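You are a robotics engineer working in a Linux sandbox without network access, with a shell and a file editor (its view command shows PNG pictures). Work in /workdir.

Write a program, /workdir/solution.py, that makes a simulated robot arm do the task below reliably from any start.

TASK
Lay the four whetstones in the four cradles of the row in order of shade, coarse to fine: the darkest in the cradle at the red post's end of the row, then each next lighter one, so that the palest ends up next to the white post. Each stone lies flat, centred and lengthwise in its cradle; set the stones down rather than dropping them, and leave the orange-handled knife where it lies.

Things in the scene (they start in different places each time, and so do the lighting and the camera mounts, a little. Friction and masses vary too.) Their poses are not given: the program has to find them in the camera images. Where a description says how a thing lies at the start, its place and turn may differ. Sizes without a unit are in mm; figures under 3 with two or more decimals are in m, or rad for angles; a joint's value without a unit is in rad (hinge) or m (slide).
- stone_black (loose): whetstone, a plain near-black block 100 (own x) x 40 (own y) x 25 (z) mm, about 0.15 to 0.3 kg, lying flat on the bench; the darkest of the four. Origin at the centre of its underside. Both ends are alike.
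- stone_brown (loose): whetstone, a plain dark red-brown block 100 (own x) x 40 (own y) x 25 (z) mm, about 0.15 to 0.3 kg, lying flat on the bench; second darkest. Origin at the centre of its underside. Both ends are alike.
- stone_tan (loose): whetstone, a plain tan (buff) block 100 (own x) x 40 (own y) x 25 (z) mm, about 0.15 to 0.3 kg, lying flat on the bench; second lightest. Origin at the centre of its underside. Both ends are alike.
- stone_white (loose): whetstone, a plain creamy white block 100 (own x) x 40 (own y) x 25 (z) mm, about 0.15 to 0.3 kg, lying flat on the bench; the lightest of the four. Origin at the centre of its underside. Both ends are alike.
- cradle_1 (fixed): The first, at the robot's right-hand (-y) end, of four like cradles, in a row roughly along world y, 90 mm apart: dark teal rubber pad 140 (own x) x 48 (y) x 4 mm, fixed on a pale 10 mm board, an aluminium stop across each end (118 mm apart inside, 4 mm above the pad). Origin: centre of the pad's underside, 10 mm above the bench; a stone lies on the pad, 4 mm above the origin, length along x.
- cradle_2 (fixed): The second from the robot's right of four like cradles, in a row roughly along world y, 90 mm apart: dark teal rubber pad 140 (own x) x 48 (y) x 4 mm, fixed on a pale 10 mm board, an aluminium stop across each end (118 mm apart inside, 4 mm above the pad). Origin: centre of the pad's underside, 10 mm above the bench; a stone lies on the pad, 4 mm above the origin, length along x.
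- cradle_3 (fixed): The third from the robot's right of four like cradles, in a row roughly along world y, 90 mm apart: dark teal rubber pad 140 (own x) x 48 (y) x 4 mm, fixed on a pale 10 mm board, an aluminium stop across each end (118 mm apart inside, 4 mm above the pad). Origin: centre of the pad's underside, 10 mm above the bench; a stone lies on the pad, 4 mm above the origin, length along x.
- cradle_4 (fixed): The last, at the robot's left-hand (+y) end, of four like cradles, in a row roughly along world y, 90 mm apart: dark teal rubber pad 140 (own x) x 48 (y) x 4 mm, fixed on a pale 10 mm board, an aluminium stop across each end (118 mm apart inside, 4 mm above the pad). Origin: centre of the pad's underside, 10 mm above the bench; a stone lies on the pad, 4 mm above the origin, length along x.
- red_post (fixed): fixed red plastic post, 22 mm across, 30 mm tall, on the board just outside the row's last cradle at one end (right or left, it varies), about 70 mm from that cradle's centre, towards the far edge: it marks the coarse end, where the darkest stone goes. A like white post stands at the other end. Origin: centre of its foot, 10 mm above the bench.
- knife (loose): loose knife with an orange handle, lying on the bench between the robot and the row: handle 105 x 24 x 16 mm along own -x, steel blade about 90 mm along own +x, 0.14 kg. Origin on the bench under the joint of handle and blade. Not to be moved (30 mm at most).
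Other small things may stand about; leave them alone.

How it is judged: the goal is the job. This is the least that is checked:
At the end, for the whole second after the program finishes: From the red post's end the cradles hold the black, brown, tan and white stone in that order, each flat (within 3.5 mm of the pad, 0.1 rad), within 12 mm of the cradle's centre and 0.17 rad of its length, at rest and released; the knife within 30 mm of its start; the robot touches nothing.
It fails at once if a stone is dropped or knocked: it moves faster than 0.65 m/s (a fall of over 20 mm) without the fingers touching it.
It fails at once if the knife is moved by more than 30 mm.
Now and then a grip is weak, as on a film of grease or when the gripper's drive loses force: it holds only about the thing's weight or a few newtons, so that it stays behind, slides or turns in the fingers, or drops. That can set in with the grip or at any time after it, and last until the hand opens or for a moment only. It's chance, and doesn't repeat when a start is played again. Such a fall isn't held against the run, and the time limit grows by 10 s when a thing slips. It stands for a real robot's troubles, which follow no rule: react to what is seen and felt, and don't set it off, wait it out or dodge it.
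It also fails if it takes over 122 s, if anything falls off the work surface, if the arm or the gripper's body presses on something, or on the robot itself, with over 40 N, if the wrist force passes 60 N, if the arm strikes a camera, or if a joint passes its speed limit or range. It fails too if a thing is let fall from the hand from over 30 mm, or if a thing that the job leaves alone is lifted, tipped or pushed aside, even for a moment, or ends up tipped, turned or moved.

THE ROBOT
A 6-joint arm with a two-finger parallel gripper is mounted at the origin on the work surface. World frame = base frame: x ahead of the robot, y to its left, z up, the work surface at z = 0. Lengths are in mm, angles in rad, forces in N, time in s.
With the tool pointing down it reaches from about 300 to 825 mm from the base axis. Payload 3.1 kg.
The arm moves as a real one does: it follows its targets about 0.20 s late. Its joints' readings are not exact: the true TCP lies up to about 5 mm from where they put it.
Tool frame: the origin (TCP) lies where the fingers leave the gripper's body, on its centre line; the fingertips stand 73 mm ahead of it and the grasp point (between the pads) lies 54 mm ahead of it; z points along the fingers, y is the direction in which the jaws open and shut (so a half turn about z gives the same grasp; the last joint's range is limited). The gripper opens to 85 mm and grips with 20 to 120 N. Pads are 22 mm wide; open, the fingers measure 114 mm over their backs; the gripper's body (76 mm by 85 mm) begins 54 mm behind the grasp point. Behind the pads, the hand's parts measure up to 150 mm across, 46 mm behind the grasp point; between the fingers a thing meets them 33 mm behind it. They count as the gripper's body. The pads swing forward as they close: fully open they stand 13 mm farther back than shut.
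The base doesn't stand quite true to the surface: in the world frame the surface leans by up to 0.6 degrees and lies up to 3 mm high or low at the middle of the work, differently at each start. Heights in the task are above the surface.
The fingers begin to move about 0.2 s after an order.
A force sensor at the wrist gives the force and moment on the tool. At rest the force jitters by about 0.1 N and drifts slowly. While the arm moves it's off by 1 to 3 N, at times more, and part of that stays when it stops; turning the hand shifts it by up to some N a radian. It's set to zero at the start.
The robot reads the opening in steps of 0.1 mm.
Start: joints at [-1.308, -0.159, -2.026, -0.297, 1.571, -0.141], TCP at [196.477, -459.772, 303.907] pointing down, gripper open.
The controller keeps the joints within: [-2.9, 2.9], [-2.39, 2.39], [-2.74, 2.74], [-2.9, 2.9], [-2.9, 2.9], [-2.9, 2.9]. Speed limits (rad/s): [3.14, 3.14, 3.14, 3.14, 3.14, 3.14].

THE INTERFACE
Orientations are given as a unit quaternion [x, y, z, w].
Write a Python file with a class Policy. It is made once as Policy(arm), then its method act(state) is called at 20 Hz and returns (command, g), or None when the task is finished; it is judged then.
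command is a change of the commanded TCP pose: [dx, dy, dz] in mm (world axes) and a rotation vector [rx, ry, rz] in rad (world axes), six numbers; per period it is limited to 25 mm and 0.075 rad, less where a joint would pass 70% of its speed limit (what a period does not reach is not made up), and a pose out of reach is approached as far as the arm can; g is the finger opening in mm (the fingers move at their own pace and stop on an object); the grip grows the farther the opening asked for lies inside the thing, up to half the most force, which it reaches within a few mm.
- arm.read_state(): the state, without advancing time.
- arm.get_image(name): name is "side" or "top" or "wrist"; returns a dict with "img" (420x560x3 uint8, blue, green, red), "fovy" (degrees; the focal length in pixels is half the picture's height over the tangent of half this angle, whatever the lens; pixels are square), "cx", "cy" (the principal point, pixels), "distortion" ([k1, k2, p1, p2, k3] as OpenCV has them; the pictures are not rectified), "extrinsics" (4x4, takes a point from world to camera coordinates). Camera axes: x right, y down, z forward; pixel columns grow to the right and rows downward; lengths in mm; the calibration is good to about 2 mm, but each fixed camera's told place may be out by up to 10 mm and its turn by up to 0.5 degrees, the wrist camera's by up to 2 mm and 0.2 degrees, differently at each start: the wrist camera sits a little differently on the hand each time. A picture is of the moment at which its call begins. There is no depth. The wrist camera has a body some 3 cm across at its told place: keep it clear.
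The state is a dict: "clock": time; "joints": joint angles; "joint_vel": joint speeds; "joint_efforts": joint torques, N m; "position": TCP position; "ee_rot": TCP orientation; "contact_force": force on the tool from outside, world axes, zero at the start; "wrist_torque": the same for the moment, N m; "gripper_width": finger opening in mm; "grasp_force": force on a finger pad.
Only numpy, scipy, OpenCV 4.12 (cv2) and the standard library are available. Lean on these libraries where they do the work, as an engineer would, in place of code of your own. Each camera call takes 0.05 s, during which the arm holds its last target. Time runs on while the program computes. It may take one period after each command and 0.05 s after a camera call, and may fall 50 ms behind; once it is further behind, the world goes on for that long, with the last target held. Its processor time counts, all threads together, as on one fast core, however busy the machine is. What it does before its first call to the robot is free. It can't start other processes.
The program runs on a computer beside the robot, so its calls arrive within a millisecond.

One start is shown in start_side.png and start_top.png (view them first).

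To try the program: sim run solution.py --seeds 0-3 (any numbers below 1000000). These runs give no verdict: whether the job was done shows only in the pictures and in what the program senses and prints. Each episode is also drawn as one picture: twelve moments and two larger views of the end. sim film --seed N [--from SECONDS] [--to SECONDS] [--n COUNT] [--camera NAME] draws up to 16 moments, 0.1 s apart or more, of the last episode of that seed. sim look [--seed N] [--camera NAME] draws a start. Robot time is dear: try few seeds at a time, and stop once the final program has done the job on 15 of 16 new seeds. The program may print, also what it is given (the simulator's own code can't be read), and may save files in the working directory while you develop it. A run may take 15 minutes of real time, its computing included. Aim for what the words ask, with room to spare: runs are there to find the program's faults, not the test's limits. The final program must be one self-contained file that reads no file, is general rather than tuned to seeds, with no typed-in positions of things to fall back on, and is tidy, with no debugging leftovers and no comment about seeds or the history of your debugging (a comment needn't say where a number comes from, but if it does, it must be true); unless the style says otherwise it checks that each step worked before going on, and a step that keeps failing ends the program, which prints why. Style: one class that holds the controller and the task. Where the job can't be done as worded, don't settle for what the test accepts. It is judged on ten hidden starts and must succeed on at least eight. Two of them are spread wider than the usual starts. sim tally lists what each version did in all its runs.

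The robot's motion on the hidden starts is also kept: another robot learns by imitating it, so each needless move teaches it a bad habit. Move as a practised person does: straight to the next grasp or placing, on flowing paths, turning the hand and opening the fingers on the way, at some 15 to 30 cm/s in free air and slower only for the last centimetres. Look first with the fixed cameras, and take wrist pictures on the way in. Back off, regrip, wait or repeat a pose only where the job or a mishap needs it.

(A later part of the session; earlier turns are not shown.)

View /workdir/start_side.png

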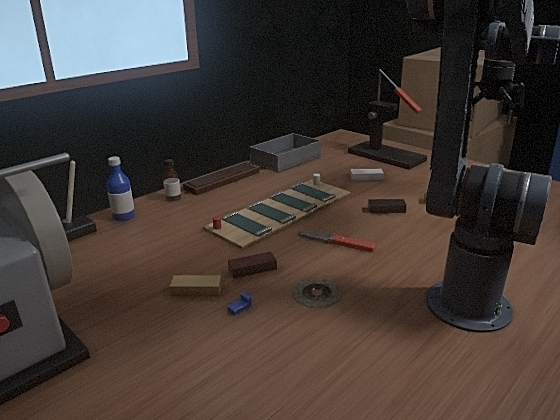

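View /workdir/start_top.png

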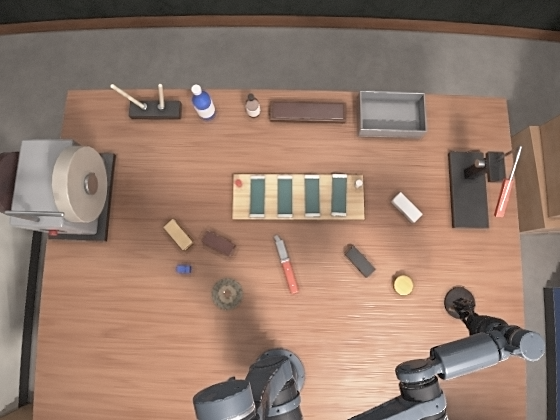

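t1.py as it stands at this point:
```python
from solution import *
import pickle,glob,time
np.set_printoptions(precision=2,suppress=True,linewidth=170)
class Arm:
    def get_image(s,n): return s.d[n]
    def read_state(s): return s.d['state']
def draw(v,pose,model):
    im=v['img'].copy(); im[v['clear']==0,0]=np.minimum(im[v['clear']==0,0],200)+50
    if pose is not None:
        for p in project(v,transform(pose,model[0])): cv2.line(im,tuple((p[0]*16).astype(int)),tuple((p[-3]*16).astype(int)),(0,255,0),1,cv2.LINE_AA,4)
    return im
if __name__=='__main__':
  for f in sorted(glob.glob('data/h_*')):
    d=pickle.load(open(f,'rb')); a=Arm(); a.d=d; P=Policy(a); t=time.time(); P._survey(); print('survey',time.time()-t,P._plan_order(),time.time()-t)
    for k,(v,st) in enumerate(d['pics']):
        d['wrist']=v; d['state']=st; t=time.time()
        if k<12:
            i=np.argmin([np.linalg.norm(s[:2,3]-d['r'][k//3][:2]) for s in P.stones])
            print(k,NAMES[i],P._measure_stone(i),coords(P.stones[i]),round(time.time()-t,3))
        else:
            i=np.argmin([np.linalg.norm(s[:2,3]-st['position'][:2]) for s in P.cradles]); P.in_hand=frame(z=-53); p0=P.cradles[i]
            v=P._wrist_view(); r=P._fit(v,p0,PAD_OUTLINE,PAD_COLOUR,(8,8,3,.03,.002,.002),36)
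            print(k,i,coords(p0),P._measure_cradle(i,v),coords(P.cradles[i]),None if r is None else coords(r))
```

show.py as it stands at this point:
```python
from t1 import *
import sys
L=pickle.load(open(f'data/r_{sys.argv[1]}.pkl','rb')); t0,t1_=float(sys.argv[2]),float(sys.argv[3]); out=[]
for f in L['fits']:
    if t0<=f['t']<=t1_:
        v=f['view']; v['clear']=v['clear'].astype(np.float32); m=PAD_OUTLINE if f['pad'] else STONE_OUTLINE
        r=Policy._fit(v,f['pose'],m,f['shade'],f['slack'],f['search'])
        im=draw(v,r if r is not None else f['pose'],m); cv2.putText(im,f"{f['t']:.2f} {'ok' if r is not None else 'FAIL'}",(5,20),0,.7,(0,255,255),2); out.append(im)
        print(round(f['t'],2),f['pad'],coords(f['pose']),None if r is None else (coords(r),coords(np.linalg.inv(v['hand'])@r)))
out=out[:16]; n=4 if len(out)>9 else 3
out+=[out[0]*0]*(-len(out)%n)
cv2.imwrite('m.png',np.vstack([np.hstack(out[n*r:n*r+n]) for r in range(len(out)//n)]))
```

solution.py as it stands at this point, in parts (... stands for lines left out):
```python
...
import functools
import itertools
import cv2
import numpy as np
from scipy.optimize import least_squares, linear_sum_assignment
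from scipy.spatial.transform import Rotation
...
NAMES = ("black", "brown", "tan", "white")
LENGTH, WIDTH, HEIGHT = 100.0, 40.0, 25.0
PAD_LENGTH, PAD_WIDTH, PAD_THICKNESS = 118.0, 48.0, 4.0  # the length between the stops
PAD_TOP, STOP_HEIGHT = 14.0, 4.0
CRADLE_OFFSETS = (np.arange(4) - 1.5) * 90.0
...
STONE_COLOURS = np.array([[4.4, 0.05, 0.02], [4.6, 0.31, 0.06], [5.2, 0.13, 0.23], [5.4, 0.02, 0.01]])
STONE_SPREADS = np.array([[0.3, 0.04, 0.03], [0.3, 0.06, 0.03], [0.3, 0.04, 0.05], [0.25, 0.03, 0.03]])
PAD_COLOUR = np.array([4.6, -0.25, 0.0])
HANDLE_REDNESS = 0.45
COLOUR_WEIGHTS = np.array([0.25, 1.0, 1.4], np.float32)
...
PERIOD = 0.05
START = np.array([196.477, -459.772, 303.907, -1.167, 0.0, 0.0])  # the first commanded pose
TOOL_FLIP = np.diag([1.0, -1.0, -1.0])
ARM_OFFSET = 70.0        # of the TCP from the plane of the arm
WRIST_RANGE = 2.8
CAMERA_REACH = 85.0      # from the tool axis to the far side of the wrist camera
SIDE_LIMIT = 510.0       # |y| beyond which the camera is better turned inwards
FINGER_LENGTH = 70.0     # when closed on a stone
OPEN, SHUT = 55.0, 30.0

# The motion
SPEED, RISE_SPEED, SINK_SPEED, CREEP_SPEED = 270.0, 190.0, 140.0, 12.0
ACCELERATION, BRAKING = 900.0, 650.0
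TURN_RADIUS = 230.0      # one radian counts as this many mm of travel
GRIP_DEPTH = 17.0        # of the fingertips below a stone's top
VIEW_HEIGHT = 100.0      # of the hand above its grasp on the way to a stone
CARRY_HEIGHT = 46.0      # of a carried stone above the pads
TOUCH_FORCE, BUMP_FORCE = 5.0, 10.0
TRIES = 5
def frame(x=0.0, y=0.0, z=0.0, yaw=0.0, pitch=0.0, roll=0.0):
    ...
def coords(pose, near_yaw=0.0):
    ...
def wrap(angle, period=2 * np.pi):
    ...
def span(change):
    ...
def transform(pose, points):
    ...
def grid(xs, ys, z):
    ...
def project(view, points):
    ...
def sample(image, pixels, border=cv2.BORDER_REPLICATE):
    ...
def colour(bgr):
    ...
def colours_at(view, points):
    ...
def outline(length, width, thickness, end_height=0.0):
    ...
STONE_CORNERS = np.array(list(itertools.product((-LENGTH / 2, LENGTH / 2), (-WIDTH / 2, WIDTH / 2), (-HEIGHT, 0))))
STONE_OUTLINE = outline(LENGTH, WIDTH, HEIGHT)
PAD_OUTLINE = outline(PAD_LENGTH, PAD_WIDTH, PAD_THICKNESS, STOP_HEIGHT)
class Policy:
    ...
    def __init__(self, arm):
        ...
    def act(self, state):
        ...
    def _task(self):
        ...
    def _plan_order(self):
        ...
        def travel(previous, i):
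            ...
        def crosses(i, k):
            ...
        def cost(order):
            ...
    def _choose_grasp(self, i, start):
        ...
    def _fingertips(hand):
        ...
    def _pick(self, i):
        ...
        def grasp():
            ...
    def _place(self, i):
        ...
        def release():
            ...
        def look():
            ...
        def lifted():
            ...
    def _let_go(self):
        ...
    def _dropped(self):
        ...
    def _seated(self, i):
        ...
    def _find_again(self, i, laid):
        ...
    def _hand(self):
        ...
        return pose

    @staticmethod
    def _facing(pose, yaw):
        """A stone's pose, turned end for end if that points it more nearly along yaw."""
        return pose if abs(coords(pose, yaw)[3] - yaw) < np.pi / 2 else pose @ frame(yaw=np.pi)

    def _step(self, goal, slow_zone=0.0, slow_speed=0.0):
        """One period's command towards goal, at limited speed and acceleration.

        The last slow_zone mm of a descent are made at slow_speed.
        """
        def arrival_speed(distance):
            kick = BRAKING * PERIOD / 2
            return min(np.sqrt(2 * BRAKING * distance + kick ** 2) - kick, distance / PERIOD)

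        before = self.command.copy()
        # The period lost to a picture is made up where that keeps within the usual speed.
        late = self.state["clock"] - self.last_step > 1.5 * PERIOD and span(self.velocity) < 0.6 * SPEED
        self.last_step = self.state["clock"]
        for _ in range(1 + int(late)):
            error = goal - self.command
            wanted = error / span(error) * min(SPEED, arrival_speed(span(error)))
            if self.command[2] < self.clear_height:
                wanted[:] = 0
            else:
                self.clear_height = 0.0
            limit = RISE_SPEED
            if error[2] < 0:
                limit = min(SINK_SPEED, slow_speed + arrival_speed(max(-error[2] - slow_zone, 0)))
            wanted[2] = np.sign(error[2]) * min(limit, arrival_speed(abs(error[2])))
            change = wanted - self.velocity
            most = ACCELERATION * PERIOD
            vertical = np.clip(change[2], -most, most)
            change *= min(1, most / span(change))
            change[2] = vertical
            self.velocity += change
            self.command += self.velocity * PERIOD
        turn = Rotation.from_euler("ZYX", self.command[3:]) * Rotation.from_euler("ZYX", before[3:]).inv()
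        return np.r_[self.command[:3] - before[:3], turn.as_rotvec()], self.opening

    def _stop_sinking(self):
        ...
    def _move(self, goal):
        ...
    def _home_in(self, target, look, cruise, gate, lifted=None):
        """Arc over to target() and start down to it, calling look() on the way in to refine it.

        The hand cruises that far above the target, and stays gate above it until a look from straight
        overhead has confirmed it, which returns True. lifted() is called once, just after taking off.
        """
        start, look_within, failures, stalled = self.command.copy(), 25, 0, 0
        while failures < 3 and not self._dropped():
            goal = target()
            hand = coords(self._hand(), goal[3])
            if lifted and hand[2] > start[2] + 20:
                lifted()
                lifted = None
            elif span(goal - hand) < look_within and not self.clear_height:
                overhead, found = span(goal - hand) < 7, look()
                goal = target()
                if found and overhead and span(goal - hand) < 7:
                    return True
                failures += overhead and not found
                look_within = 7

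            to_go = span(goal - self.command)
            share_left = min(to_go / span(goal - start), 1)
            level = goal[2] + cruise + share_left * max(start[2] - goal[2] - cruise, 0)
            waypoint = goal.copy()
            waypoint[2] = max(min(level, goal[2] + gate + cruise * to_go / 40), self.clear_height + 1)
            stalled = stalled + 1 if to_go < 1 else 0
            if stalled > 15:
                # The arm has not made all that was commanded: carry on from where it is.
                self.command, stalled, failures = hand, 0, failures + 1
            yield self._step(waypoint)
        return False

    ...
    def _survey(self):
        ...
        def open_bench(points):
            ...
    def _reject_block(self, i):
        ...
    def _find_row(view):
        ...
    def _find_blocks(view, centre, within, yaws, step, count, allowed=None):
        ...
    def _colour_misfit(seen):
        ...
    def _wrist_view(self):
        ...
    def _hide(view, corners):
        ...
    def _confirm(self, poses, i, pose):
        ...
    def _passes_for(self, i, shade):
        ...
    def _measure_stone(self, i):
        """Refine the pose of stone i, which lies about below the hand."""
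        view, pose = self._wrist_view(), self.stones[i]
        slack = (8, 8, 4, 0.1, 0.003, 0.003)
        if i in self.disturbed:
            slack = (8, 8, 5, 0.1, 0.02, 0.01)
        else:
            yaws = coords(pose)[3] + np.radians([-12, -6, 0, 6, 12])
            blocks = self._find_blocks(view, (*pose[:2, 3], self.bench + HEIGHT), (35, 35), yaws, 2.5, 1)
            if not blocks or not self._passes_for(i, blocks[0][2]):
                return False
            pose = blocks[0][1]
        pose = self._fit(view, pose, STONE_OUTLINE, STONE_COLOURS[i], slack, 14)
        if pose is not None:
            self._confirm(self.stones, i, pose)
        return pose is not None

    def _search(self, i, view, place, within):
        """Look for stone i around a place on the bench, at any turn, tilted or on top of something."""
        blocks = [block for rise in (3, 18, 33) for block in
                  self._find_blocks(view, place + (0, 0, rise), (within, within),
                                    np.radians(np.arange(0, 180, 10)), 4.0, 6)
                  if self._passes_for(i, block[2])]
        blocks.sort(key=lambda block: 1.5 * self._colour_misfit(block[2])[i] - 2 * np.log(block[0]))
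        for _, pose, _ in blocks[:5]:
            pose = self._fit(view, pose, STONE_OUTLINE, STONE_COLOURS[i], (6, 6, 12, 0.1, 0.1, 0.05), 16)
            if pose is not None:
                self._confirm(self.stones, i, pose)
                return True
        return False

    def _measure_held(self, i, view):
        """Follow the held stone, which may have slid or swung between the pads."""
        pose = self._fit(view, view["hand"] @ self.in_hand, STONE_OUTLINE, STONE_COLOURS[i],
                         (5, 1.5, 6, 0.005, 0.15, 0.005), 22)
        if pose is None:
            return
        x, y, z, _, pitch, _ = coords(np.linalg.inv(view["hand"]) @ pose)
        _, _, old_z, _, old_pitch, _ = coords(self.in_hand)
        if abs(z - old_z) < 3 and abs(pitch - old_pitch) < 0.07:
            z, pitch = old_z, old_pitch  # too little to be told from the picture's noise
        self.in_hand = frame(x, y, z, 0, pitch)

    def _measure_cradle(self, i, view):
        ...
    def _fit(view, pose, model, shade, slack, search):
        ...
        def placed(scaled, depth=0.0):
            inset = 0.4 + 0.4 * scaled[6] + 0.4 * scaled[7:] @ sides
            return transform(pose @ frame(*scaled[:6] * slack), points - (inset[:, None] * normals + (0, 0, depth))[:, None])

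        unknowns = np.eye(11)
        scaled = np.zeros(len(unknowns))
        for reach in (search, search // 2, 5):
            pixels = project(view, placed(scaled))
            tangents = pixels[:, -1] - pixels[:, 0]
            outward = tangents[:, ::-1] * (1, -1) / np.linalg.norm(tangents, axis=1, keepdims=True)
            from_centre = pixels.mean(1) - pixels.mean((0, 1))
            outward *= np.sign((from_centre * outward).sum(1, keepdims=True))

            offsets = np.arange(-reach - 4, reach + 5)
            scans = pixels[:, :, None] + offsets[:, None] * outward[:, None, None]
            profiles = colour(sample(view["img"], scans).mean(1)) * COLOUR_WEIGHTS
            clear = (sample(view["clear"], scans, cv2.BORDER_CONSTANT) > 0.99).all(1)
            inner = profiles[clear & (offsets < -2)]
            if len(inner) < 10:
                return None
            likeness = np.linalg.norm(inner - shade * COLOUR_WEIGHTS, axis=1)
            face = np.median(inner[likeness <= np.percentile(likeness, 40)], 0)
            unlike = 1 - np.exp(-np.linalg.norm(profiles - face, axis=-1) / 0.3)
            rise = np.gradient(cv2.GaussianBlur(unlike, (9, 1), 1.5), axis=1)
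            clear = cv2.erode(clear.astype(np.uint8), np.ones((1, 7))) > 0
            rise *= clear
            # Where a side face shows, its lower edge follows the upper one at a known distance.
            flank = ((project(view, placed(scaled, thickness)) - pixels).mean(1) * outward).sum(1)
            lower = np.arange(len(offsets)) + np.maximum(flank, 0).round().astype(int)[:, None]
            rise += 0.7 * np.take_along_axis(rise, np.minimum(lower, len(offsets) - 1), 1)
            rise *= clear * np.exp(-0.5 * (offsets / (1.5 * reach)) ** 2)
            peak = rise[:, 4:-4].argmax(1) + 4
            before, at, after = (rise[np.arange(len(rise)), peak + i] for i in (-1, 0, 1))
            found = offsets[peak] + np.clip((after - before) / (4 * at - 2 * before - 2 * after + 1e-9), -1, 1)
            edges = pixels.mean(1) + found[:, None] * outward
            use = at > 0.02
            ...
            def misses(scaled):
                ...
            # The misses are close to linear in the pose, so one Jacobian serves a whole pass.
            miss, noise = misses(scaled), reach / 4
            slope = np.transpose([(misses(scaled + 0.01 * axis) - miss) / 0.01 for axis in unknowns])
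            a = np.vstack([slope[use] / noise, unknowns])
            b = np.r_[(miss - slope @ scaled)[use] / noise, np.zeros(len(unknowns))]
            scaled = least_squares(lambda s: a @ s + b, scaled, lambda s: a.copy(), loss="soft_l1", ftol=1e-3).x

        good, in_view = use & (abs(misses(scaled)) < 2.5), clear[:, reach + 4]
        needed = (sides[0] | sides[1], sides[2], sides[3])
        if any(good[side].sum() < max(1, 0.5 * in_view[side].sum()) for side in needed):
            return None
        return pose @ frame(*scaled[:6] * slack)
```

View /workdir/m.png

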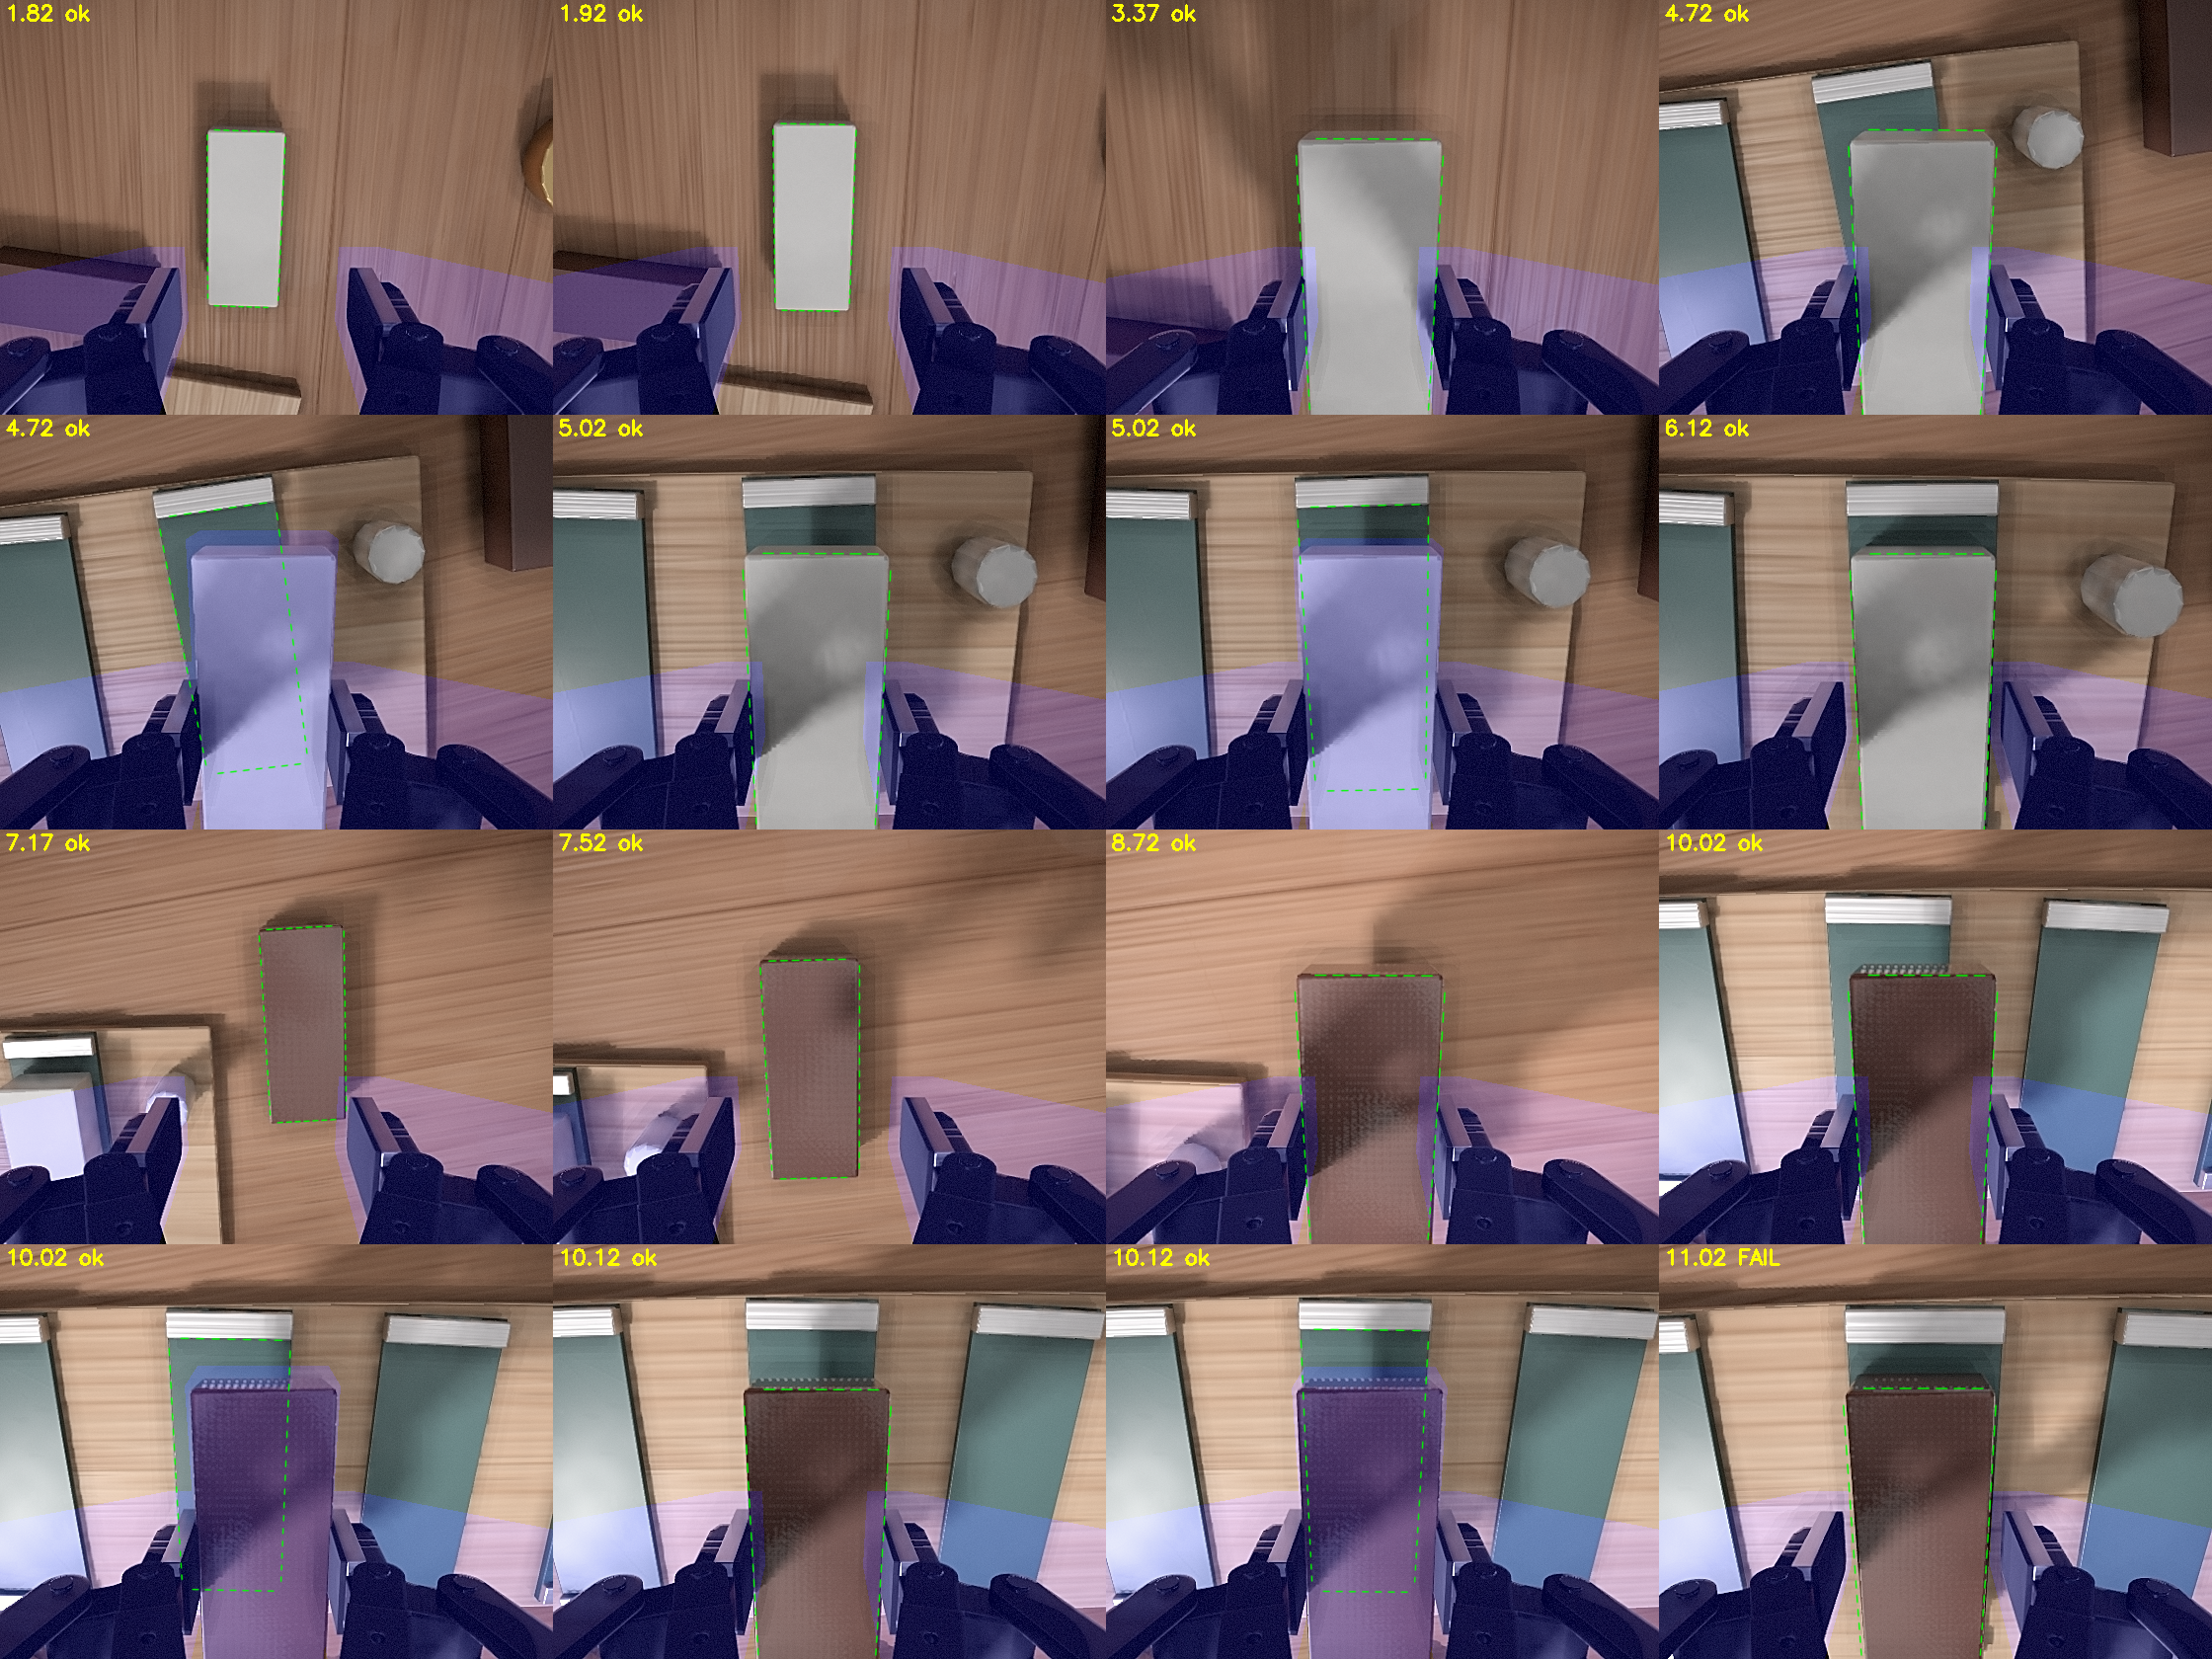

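```bash
cd /workdir; cat > t5.py <<'E'
from t1 import *
import sys
L=pickle.load(open(f'data/r_{sys.argv[1]}.pkl','rb')); o=[]
for f in L['fits']:
    if not f['pad'] and f['slack'][4]>0.1:
        v=f['view']; r=f['r'] if f['r'] is not None else f['pose']; q=coords(np.linalg.inv(v['hand'])@r); print(f['t'],q)
        T=v['hand']@frame(q[0],q[1],-55)
        im=sample(v['img'],project(v,transform(T,grid(np.arange(58,-30,-.125),np.arange(-24,24,.25),0)))).transpose(1,0,2).copy()
        for px in (16,176): im[::8,px]=(0,255,0)
        im[64,::8]=(0,255,0); o.append(im)
cv2.imwrite('m.png',np.hstack(o[:11]))
E
python3 t5.py 3205801417
```

View /workdir/m.png

```text
3.3667 [  1.48  -0.55 -56.77  -0.    -0.05  -0.  ]
4.7167 [  3.99  -0.46 -56.66  -0.01  -0.06  -0.  ]
5.0167 [  1.64  -0.51 -56.34  -0.01  -0.06  -0.  ]
8.7167 [  0.28  -0.61 -56.02  -0.    -0.1    0.  ]
10.0167 [  0.23  -0.63 -56.81  -0.    -0.1    0.  ]
10.1167 [ -0.13  -0.84 -57.37  -0.    -0.07   0.  ]
15.0167 [  0.8   -0.5  -57.08  -0.    -0.03  -0.  ]
15.8167 [  0.36  -0.65 -58.37   0.    -0.06   0.  ]
16.1667 [ -0.05  -0.68 -58.95   0.    -0.05   0.  ]
20.4667 [ -0.59  -0.71 -54.26  -0.    -0.01  -0.  ]
21.5167 [ -0.13  -0.74 -56.54  -0.    -0.09   0.  ]
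21.9167 [  2.92  -0.72 -57.53  -0.    -0.1    0.  ]
22.0167 [  2.97  -0.74 -57.54  -0.    -0.1    0.  ]
22.1167 [  2.76  -0.88 -56.94   0.    -0.07   0.  ]
```

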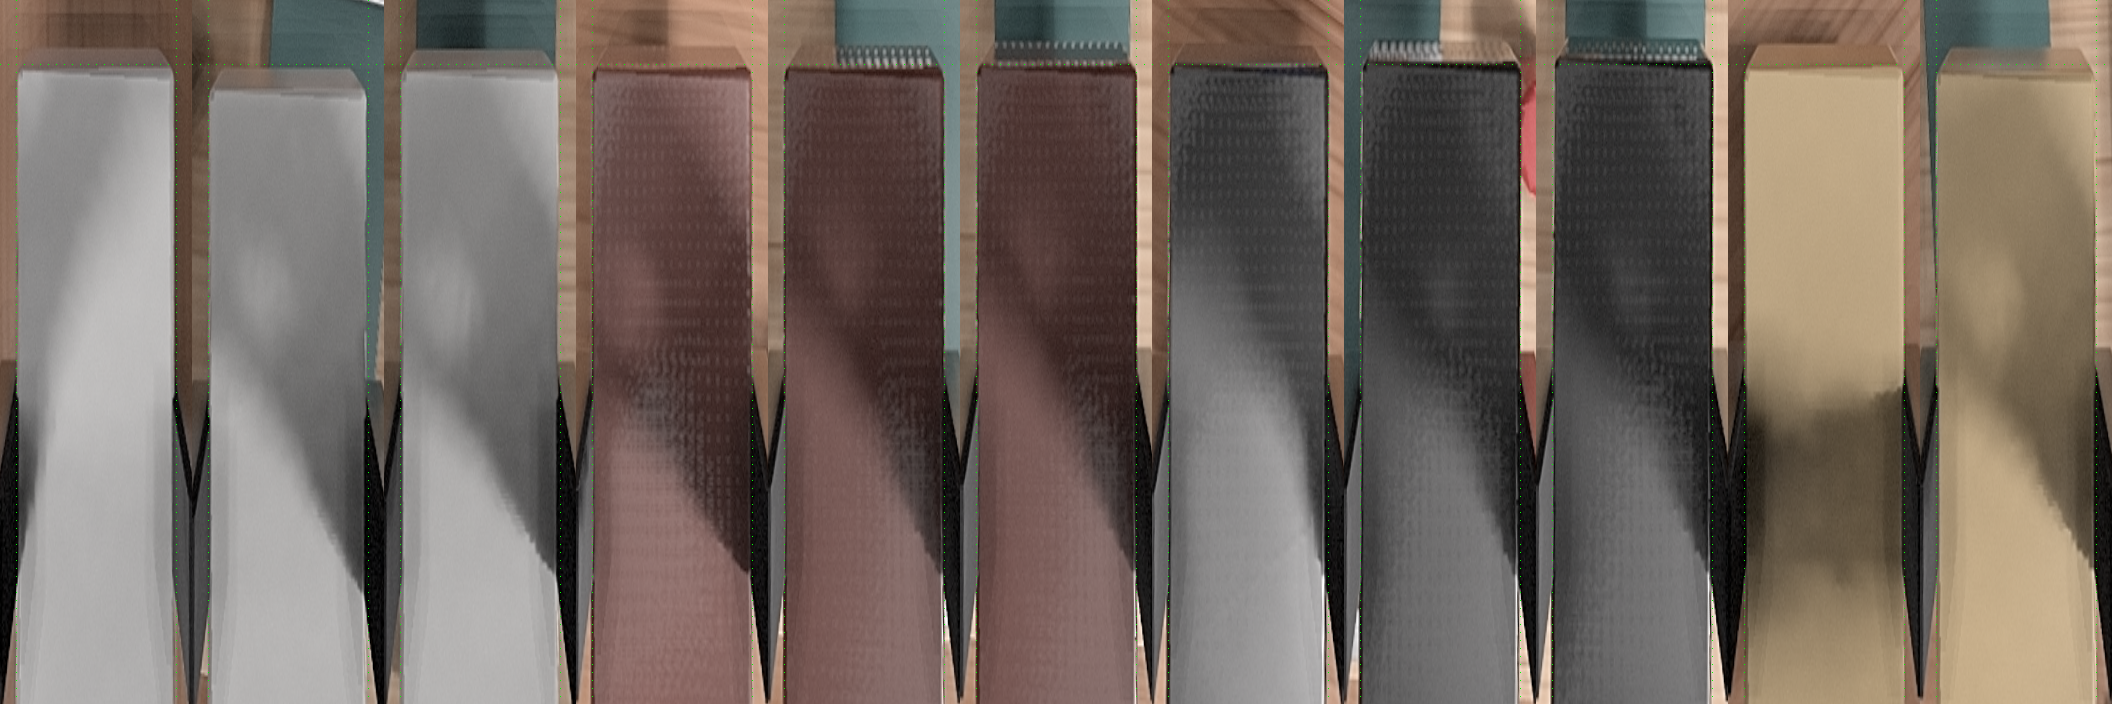

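```bash
cd /workdir; cat > ed.py <<'E'
s=open('/workdir/solution.py').read()
def rep(a,b):
    global s
    assert s.count(a)==1,(s.count(a),a)
    s=s.replace(a,b)
def save(): open('/workdir/solution.py','w').write(s)
E
python3 - <<'E'
from ed import *
rep("            rise *= clear\n","            rise = np.sqrt(np.maximum(rise, 0)) * clear\n")
rep("use = at > 0.02","in_view = clear[:, reach + 4]\n            use = in_view & (at > 0.17)")
rep("good, in_view = use & (abs(misses(scaled)) < 2.5), clear[:, reach + 4]","good = use & (abs(misses(scaled)) < 2.5)")
rep('''        _, _, old_z, _, old_pitch, _ = coords(self.in_hand)
        if abs(z - old_z) < 3 and abs(pitch - old_pitch) < 0.07:
            z, pitch = old_z, old_pitch  # too little to be told from the picture's noise
''','''        old_x, _, old_z, _, old_pitch, _ = coords(self.in_hand)
        if abs(x - old_x) < 4 and abs(z - old_z) < 5 and abs(pitch - old_pitch) < 0.09:
            x, z, pitch = old_x, old_z, old_pitch  # too little to be told from the picture's noise
''')
rep("OPEN, SHUT = 55.0, 30.0","OPEN, SHUT = 60.0, 30.0")
rep("140.0, 12.0","140.0, 18.0")
rep('''        slack = (8, 8, 4, 0.1, 0.003, 0.003)
        if i in self.disturbed:
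            slack = (8, 8, 5, 0.1, 0.02, 0.01)
        else:
''','''        slack, search = (8, 8, 4, 0.1, 0.02, 0.01), 24
        if i not in self.disturbed:
            slack = (8, 8, 4, 0.1, 0.003, 0.003)
''')
rep('''            if not blocks or not self._passes_for(i, blocks[0][2]):
                return False
            pose = blocks[0][1]
        pose = self._fit(view, pose, STONE_OUTLINE, STONE_COLOURS[i], slack, 14)
        if pose is not None:
            self._confirm(self.stones, i, pose)
        return pose is not None
''','''            if blocks and blocks[0][0] > 1.8:
                pose, search = blocks[0][1], 14
        return self._fit_stone(i, view, pose, slack, search)

    def _fit_stone(self, i, view, pose, slack, search):
        """Fit stone i near a pose, and record the result if it has that stone's colour."""
        pose = self._fit(view, pose, STONE_OUTLINE, STONE_COLOURS[i], slack, search)
        if pose is None:
            return False
        face = colours_at(view, transform(pose, grid(np.arange(-40, 41, 8), [-10, 0, 10], 0)))
        if not self._passes_for(i, np.median(face, (0, 1))):
            return False
        self._confirm(self.stones, i, pose)
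        return True
''')
rep('''        for _, pose, _ in blocks[:5]:
            pose = self._fit(view, pose, STONE_OUTLINE, STONE_COLOURS[i], (6, 6, 12, 0.1, 0.1, 0.05), 16)
            if pose is not None:
                self._confirm(self.stones, i, pose)
                return True
        return False
''','''        return any(self._fit_stone(i, view, pose, (6, 6, 12, 0.1, 0.1, 0.05), 16) for _, pose, _ in blocks[:5])
''')
rep("self.command.copy(), 25, 0, 0","self.command.copy(), 55, 0, 0")
rep("                look_within = 7\n","                look_within = 7 if found or look_within < 55 else 25\n")
rep('''    def _step(self''','''    def _step(self''')
save()
E
python3 t1.py | cut -c1-150; python3 show.py 3205801417 0 30
```

```text
survey 0.23802995681762695 [0, 3, 1, 2] 0.27343010902404785
0 brown True [ 551.97 -278.9    18.58    0.12   -0.      0.  ] 0.019
1 brown True [ 550.38 -280.03   19.59    0.11   -0.      0.  ] 0.016
2 brown True [ 549.88 -280.03   18.25    0.11   -0.      0.  ] 0.016
3 black True [ 376.28 -240.17   16.2     1.17    0.     -0.  ] 0.016
4 black True [ 378.65 -240.93   14.86    1.15   -0.     -0.  ] 0.017
5 black True [ 378.88 -240.62   16.08    1.15    0.     -0.  ] 0.016
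6 tan True [422.94  82.05  21.79   2.82   0.    -0.  ] 0.017
7 tan True [423.11  79.66  22.96   2.83   0.    -0.  ] 0.016
8 tan True [422.87  79.59  22.35   2.83   0.    -0.  ] 0.016
9 white True [482.9  386.65  23.18   0.36  -0.     0.  ] 0.016
10 white True [482.53 383.67  22.9    0.36  -0.     0.  ] 0.016
11 white True [483.02 383.74  23.21   0.36  -0.     0.  ] 0.016
12 0 [605.69 146.34  14.    -0.14   0.     0.  ] True [613.7  139.93  13.4   -0.1    0.     0.  ] [613.64 139.57  11.77  -0.1    0.     0.  ]
13 0 [613.7  139.93  13.4   -0.1    0.     0.  ] True [612.49 141.08  13.24  -0.08   0.     0.  ] [612.64 141.71   9.68  -0.1   -0.     0.  ]
14 1 [601.17  50.81  14.    -0.14   0.     0.  ] True [602.89  52.95  13.38  -0.1    0.    -0.  ] [604.06  54.31  14.19  -0.1    0.    -0.  ]
15 2 [590.37 -36.18  14.    -0.14   0.     0.  ] True [589.37 -29.24  13.7   -0.12   0.     0.  ] [589.32 -29.93   7.85  -0.11  -0.     0.  ]
survey 0.21927356719970703 [3, 2, 0, 1] 0.2513260841369629
0 white True [ 441.81 -405.09   22.35    2.58    0.     -0.  ] 0.018
1 white True [ 438.51 -405.74   19.63    2.57    0.     -0.  ] 0.017
2 white True [ 438.49 -405.69   19.43    2.57    0.     -0.  ] 0.018
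3 tan True [ 406.68 -114.15   22.39    3.      0.     -0.  ] 0.018
4 tan True [ 404.81 -116.14   18.14    3.      0.      0.  ] 0.017
5 tan True [ 406.37 -116.44   21.3     3.      0.     -0.  ] 0.017
6 black True [414.53  71.12  22.52   1.4    0.    -0.  ] 0.016
7 black True [414.39  69.39  21.49   1.38   0.    -0.  ] 0.017
8 black True [414.23  69.42  21.91   1.39   0.    -0.  ] 0.016
9 brown True [452.57 347.12  22.7    0.72  -0.     0.  ] 0.017
10 brown True [451.49 343.51  21.16   0.72  -0.     0.  ] 0.018
11 brown True [451.48 343.55  21.65   0.72   0.     0.  ] 0.016
12 0 [626.68  63.38  14.    -0.1    0.     0.  ] True [633.6   57.24  13.42  -0.1    0.     0.  ] [633.53  57.01  13.6   -0.1    0.     0.  ]
13 0 [633.6   57.24  13.42  -0.1    0.     0.  ] False [633.6   57.24  13.42  -0.1    0.     0.  ] [632.63  58.81   9.25  -0.1   -0.     0.  ]
14 1 [624.19 -32.27  14.    -0.1    0.     0.  ] False [624.19 -32.27  14.    -0.1    0.     0.  ] [622.76 -31.96  14.24  -0.13   0.    -0.  ]
15 2 [ 614.78 -121.77   14.     -0.1     0.      0.  ] False [ 614.78 -121.77   14.     -0.1     0.      0.  ] [ 608.51 -114.97    8.51   -0.14   -0. 
1.82 False [ 481.5  -281.     25.      1.57    0.      0.  ] (array([ 481.49, -279.93,   23.59,    1.57,    0.  ,    0.  ]), array([ -10.35,   10.44, -167.04,    3.11,    0.  ,    0.  ]))
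1.92 False [ 479.99 -279.03   25.      1.57    0.      0.  ] (array([ 481.47, -279.92,   23.47,    1.57,    0.  ,   -0.  ]), array([  -5.5 ,    1.67, -153.79,    3.13,    0.  ,   -0.  ]))
3.37 False [ 479.5  -278.02   43.6    -1.56    0.01   -0.01] (array([ 478.86, -279.15,   43.08,   -1.56,   -0.01,   -0.01]), array([  1.24,  -0.64, -55.65,  -0.  ,  -0.01,  -0.  ]))
4.72 False [526.81 -99.98  77.52  -0.26   0.     0.  ] (array([ 526.14, -100.  ,   78.35,   -0.26,    0.01,    0.  ]), array([  0.84,  -0.75, -54.3 ,   0.  ,   0.01,   0.  ]))
4.72 True [530.04 -86.98  12.65  -0.17   0.     0.  ] (array([530.1 , -88.96,  12.79,  -0.13,  -0.  ,   0.  ]), array([   1.58,   10.94, -119.86,    0.13,    0.  ,    0.  ]))
5.02 False [530.48 -90.33  60.35  -0.16   0.    -0.  ] (array([527.78, -90.12,  60.78,  -0.16,  -0.  ,  -0.  ]), array([  1.29,  -0.68, -54.69,  -0.  ,  -0.  ,  -0.  ]))
5.02 True [530.08 -89.01  12.8   -0.13  -0.     0.  ] (array([530.17, -89.05,  12.9 ,  -0.13,  -0.  ,   0.  ]), array([   3.31,    0.76, -102.58,    0.02,    0.  ,    0.  ]))
6.12 False [530.36 -89.11  38.69  -0.13  -0.    -0.  ] (array([529.88, -89.5 ,  38.68,  -0.13,  -0.  ,  -0.  ]), array([  1.19,  -0.92, -54.93,   0.  ,   0.  ,  -0.  ]))
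7.17 False [ 581.52 -229.06   24.33    2.97    0.      0.  ] (array([ 582.46, -229.91,   21.43,    3.03,    0.  ,    0.  ]), array([   7.05,  -20.74, -151.83,   -3.08,   -0.  ,   -0.  ]))
7.52 False [ 583.44 -228.91   24.33    3.14    0.      0.  ] (array([ 582.4 , -230.08,   21.91,    3.03,    0.  ,   -0.  ]), array([  -3.92,    1.34, -115.89,   -3.12,   -0.01,   -0.  ]))
8.72 False [ 579.48 -228.26   43.51   -0.11    0.01    0.  ] (array([ 580.68, -229.18,   43.61,   -0.11,   -0.05,    0.  ]), array([ -0.05,  -0.78, -54.63,   0.  ,  -0.05,   0.  ]))
10.02 False [556.92  65.91  76.25  -0.16  -0.    -0.  ] (array([556.47,  65.77,  76.68,  -0.16,   0.03,  -0.  ]), array([ -0.18,  -0.81, -55.63,   0.  ,  -0.06,   0.  ]))
10.02 True [558.26  88.41  10.99  -0.17   0.     0.  ] (array([554.88,  81.28,  11.28,  -0.18,  -0.  ,   0.  ]), array([   2.  ,   14.28, -121.11,   -0.02,   -0.1 ,    0.  ]))
10.12 False [555.09  77.99  69.46  -0.17   0.    -0.  ] (array([554.29,  77.74,  69.22,  -0.16,   0.06,  -0.  ]), array([ -0.49,  -1.01, -56.33,   0.  ,  -0.04,   0.  ]))
10.12 True [554.87  81.27  11.3   -0.18  -0.     0.  ] (array([555.11,  80.76,  11.55,  -0.18,  -0.  ,   0.  ]), array([   5.78,    2.16, -113.66,   -0.01,   -0.1 ,    0.  ]))
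11.02 False [556.61  81.57  40.87  -0.18  -0.     0.  ] (array([555.44,  81.32,  39.94,  -0.18,   0.  ,   0.  ]), array([  0.05,  -0.43, -55.35,  -0.  ,  -0.1 ,   0.  ]))
12.22 False [553.61  82.57  43.87   2.97   0.     0.  ] (array([554.84,  81.57,  43.1 ,   2.98,   0.04,  -0.02]), array([  14.48,    0.8 , -184.68,   -3.12,    0.05,   -0.02]))
13.52 False [600.06 358.45  23.16   2.79   0.     0.  ] (array([600.32, 360.07,  24.42,   2.79,  -0.  ,  -0.  ]), array([  -4.12,   29.56, -156.97,    3.12,   -0.01,   -0.  ]))
13.77 False [598.92 358.49  23.16   2.79   0.     0.  ] (array([600.35, 359.66,  24.42,   2.79,  -0.  ,  -0.  ]), array([   0.19,    4.43, -127.85,    3.13,   -0.  ,   -0.  ]))
15.02 False [597.4  358.23  44.92  -0.35   0.01  -0.  ] (array([597.54, 357.58,  44.89,  -0.35,   0.04,  -0.  ]), array([ -0.1 ,  -0.56, -55.16,   0.  ,   0.03,   0.  ]))
15.82 False [576.08 198.68  79.07  -0.21   0.01   0.  ] (array([575.55, 198.65,  76.12,  -0.21,  -0.05,   0.  ]), array([  0.3 ,  -0.65, -58.08,   0.  ,  -0.05,   0.  ]))
15.82 True [571.86 174.94  13.42  -0.17   0.     0.  ] (array([568.96, 173.44,  13.52,  -0.16,   0.  ,  -0.  ]), array([  -0.69,  -26.71, -120.67,    0.05,   -0.  ,   -0.  ]))
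16.17 False [568.37 172.88  59.49  -0.17  -0.02  -0.  ] (array([567.91, 172.96,  59.2 ,  -0.17,  -0.  ,  -0.  ]), array([ -0.1 ,  -0.65, -58.68,   0.  ,  -0.04,   0.  ]))
16.17 True [568.96 173.43  13.52  -0.16   0.    -0.  ] (array([569.18, 173.74,  13.67,  -0.16,   0.  ,  -0.  ]), array([   2.86,    0.44, -104.12,    0.01,   -0.04,    0.  ]))
17.67 False [571.12 174.14  36.49  -0.16  -0.01   0.  ] (array([572.01, 173.68,  36.19,  -0.16,  -0.02,   0.  ]), array([  1.81,  -0.65, -57.31,   0.  ,  -0.08,   0.  ]))
18.87 False [414.52 202.48  23.79   0.59   0.     0.  ] (array([416.02, 203.75,  25.41,   0.63,  -0.  ,   0.  ]), array([ -14.71,    8.12, -151.32,    0.04,   -0.01,   -0.  ]))
19.27 False [414.59 204.79  23.79   0.63   0.     0.  ] (array([416.11, 203.49,  25.61,   0.63,  -0.  ,  -0.  ]), array([  -3.7 ,   -3.24, -112.46,   -0.03,    0.01,   -0.  ]))
20.47 False [412.65 200.07  45.78   0.62   0.01   0.01] (array([413.74, 199.98,  46.59,   0.62,   0.  ,   0.01]), array([ -0.64,  -0.7 , -54.03,  -0.  ,  -0.01,  -0.  ]))
21.52 False [526.98   8.76  80.03  -0.11   0.01   0.01] (array([526.65,   8.6 ,  80.22,  -0.11,  -0.02,   0.01]), array([ -0.9 ,  -0.9 , -54.66,   0.  ,  -0.03,   0.  ]))
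21.52 True [540.28  -6.52  15.06  -0.17   0.     0.  ] (array([540.12,  -0.91,  14.85,  -0.19,   0.  ,   0.  ]), array([  13.76,   -9.17, -119.95,   -0.07,   -0.  ,   -0.01]))
21.92 False [539.97  -7.45  62.83  -0.18  -0.03  -0.  ] (array([539.06,  -7.48,  63.21,  -0.18,  -0.01,  -0.  ]), array([ -1.03,  -0.93, -56.22,   0.  ,  -0.07,   0.  ]))
21.92 True [540.63  -1.48  14.8   -0.18   0.     0.  ] None
22.02 False [542.81  -7.36  59.42  -0.18  -0.01  -0.  ] (array([538.99,  -6.85,  60.12,  -0.18,   0.  ,  -0.  ]), array([ -0.97,  -0.92, -56.13,   0.  ,  -0.07,   0.  ]))
22.02 True [540.63  -1.48  14.8   -0.18   0.     0.  ] None
22.12 False [542.07  -5.47  57.02  -0.18  -0.    -0.  ] (array([538.05,  -4.96,  57.89,  -0.18,   0.02,  -0.  ]), array([ -1.12,  -0.96, -56.01,   0.  ,  -0.06,   0.  ]))
22.12 True [540.63  -1.48  14.8   -0.18   0.     0.  ] (array([540.64,  -1.07,  14.63,  -0.19,   0.  ,   0.  ]), array([  4.27,   3.41, -98.96,  -0.01,  -0.08,   0.  ]))
23.37 False [542.     0.62  39.78  -0.2   -0.     0.  ] (array([536.99,   1.1 ,  39.1 ,  -0.2 ,  -0.01,   0.  ]), array([ -1.24,  -1.38, -56.41,   0.  ,  -0.09,   0.  ]))
```

```bash
cd /workdir; python3 - <<'E'
from ed import *
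rep("abs(z - old_z) < 5 and abs(pitch - old_pitch) < 0.09","abs(z - old_z) < 6 and abs(pitch - old_pitch) < 0.13")
save()
E
cat solution.py tail.py > dev.py; sim run dev.py --seeds 1-4
```

```text
seed 1: ran (40.3 s, 0.2 s of it while the program computed)
  peaks (forces smoothed over 0.04 s; joint_speed as a share of its limit): {'wrist_N': 29.41, 'joint_speed': 0.5}
  printed:
    6.7 tan from [ 460.89 -195.62   21.59    1.54] inhand [  0.76   1.52 -53.97   0.  ] touch dz 0.9 rel [ 2.24 -0.87 24.96 -0.16]
    14.4 white from [ 426.54 -474.16   22.25    1.55] inhand [  0.47   1.2  -54.18   0.  ] touch dz 0.5 rel [ 1.57 -0.62 25.52  0.44]
    19.8 black from [463.95   2.75  19.93   0.85] inhand [ -0.48   1.53 -54.66  -0.  ] touch dz -1.7 rel [ 1.14 -0.51 23.95 -0.17]
    23.1 brown from [392.41 483.16  21.19   1.9 ]  rel [-174.62  349.43   11.    -79.11]
    The brown stone slipped out of the fingers.
    The brown stone is hard to get at: a finger met something.
    31.6 brown from [391.98 482.53  21.16   1.9 ]  rel [-175.13  348.86   10.97  -79.2 ]
    The brown stone slipped out of the fingers.
      t=37.00 fit failed pad=False slack=(5, 1.5, 6, 0.005, 0.15, 0.005)
      t=37.30 fit failed pad=False slack=(5, 1.5, 6, 0.005, 0.15, 0.005)
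    38.1 brown from [391.73 478.66  21.06   1.93] inhand [-19.78   1.46 -53.73  -0.  ] touch dz 3.3 rel [ 4.63 -1.37 26.57 -0.03]
    All four stones lie in their cradles.
    key 3266026491
seed 2: ran (28.1 s, 0.2 s of it while the program computed)
  peaks (forces smoothed over 0.04 s; joint_speed as a share of its limit): {'wrist_N': 10.67, 'joint_speed': 0.49}
  printed:
    6.8 tan from [ 409.67 -423.04   18.5     0.31] inhand [ -0.74  -0.4  -54.08   0.  ] touch dz 3.3 rel [ 2.21 -0.57 27.36 -0.42]
    12.6 black from [487.65 161.83  19.31   0.36] inhand [ -0.57   0.07 -54.31   0.  ] touch dz -1.7 rel [ 2.41  0.1  23.3  -0.13]
      t=15.70 fit failed pad=False slack=(5, 1.5, 6, 0.005, 0.15, 0.005)
    18.8 white from [ 449.82 -252.46   19.02    1.1 ] inhand [ -0.61  -0.32 -54.09   0.  ] touch dz 2.4 rel [ 1.37  0.44 27.31 -0.06]
    25.9 brown from [450.74 478.02  21.48   2.12] inhand [  0.04  -0.28 -54.     0.  ] touch dz -2.2 rel [ 4.06  0.6  22.82  0.08]
    All four stones lie in their cradles.
    key 4114453180
seed 3: ran (24.68 s, 0.23 s of it while the program computed)
  peaks (forces smoothed over 0.04 s; joint_speed as a share of its limit): {'wrist_N': 10.23, 'joint_speed': 0.39}
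  printed:
    5.8 black from [ 584.84 -319.67   16.25    2.79] inhand [ -0.57  -0.22 -54.24   0.  ] touch dz 0.3 rel [ 1.48 -0.15 26.11 -0.12]
      t=9.28 fit failed pad=False slack=(5, 1.5, 6, 0.005, 0.15, 0.005)
    10.7 tan from [453.06 -93.93  19.85   2.59] inhand [ -0.44  -0.07 -54.23   0.  ] touch dz 1.3 rel [ 2.4  -0.1  25.95 -0.58]
    17.3 brown from [404.03 372.07  17.62   2.4 ] inhand [ -0.16  -0.14 -54.21   0.  ] touch dz 0.2 rel [ 2.16 -0.38 25.74 -0.41]
      t=21.08 fit failed pad=True slack=(8, 8, 1.5, 0.03, 0.002, 0.002)
    22.5 white from [407.59 135.27  19.18   2.31] inhand [  0.86  -0.11 -54.61   0.  ] touch dz -0.1 rel [ 1.9   0.01 25.68 -0.07]
    All four stones lie in their cradles.
    key 2333469301
seed 4: ran (31.22 s, 0.22 s of it while the program computed)
  peaks (forces smoothed over 0.04 s; joint_speed as a share of its limit): {'wrist_N': 9.85, 'joint_speed': 0.52}
  printed:
    7.0 black from [ 490.42 -361.66   22.1     0.41] inhand [ -1.56  -0.14 -53.95   0.  ] touch dz -1.0 rel [ 2.95 -0.03 24.48 -0.21]
    12.9 white from [527.59 370.85  21.85   0.88] inhand [ -0.44  -0.17 -54.13   0.  ] touch dz 1.0 rel [ 3.59 -0.41 26.03 -0.13]
    18.8 brown from [ 371.04 -218.94   24.45    1.85] inhand [ -0.86  -0.37 -54.2    0.  ] touch dz -1.3 rel [ 2.72  0.53 23.01  0.07]
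    22.3 tan from [383.21 254.92  22.48   1.7 ]  rel [-201.4   241.24   11.    -74.56]
    The tan stone slipped out of the fingers.
      t=27.57 fit failed pad=True slack=(8, 8, 1.5, 0.03, 0.002, 0.002)
    29.1 tan from [381.42 252.71  23.71   1.71] inhand [ -0.04  -0.06 -53.28   0.  ] touch dz 0.7 rel [ 2.99  0.13 25.27  0.25]
    All four stones lie in their cradles.
    key 3387392858
seed 1 drawn, picture: /workdir/pics/film_9_1.png
seed 2 drawn, picture: /workdir/pics/film_9_2.png
seed 3 drawn, picture: /workdir/pics/film_9_3.png
seed 4 drawn, picture: /workdir/pics/film_9_4.png
4 run
```

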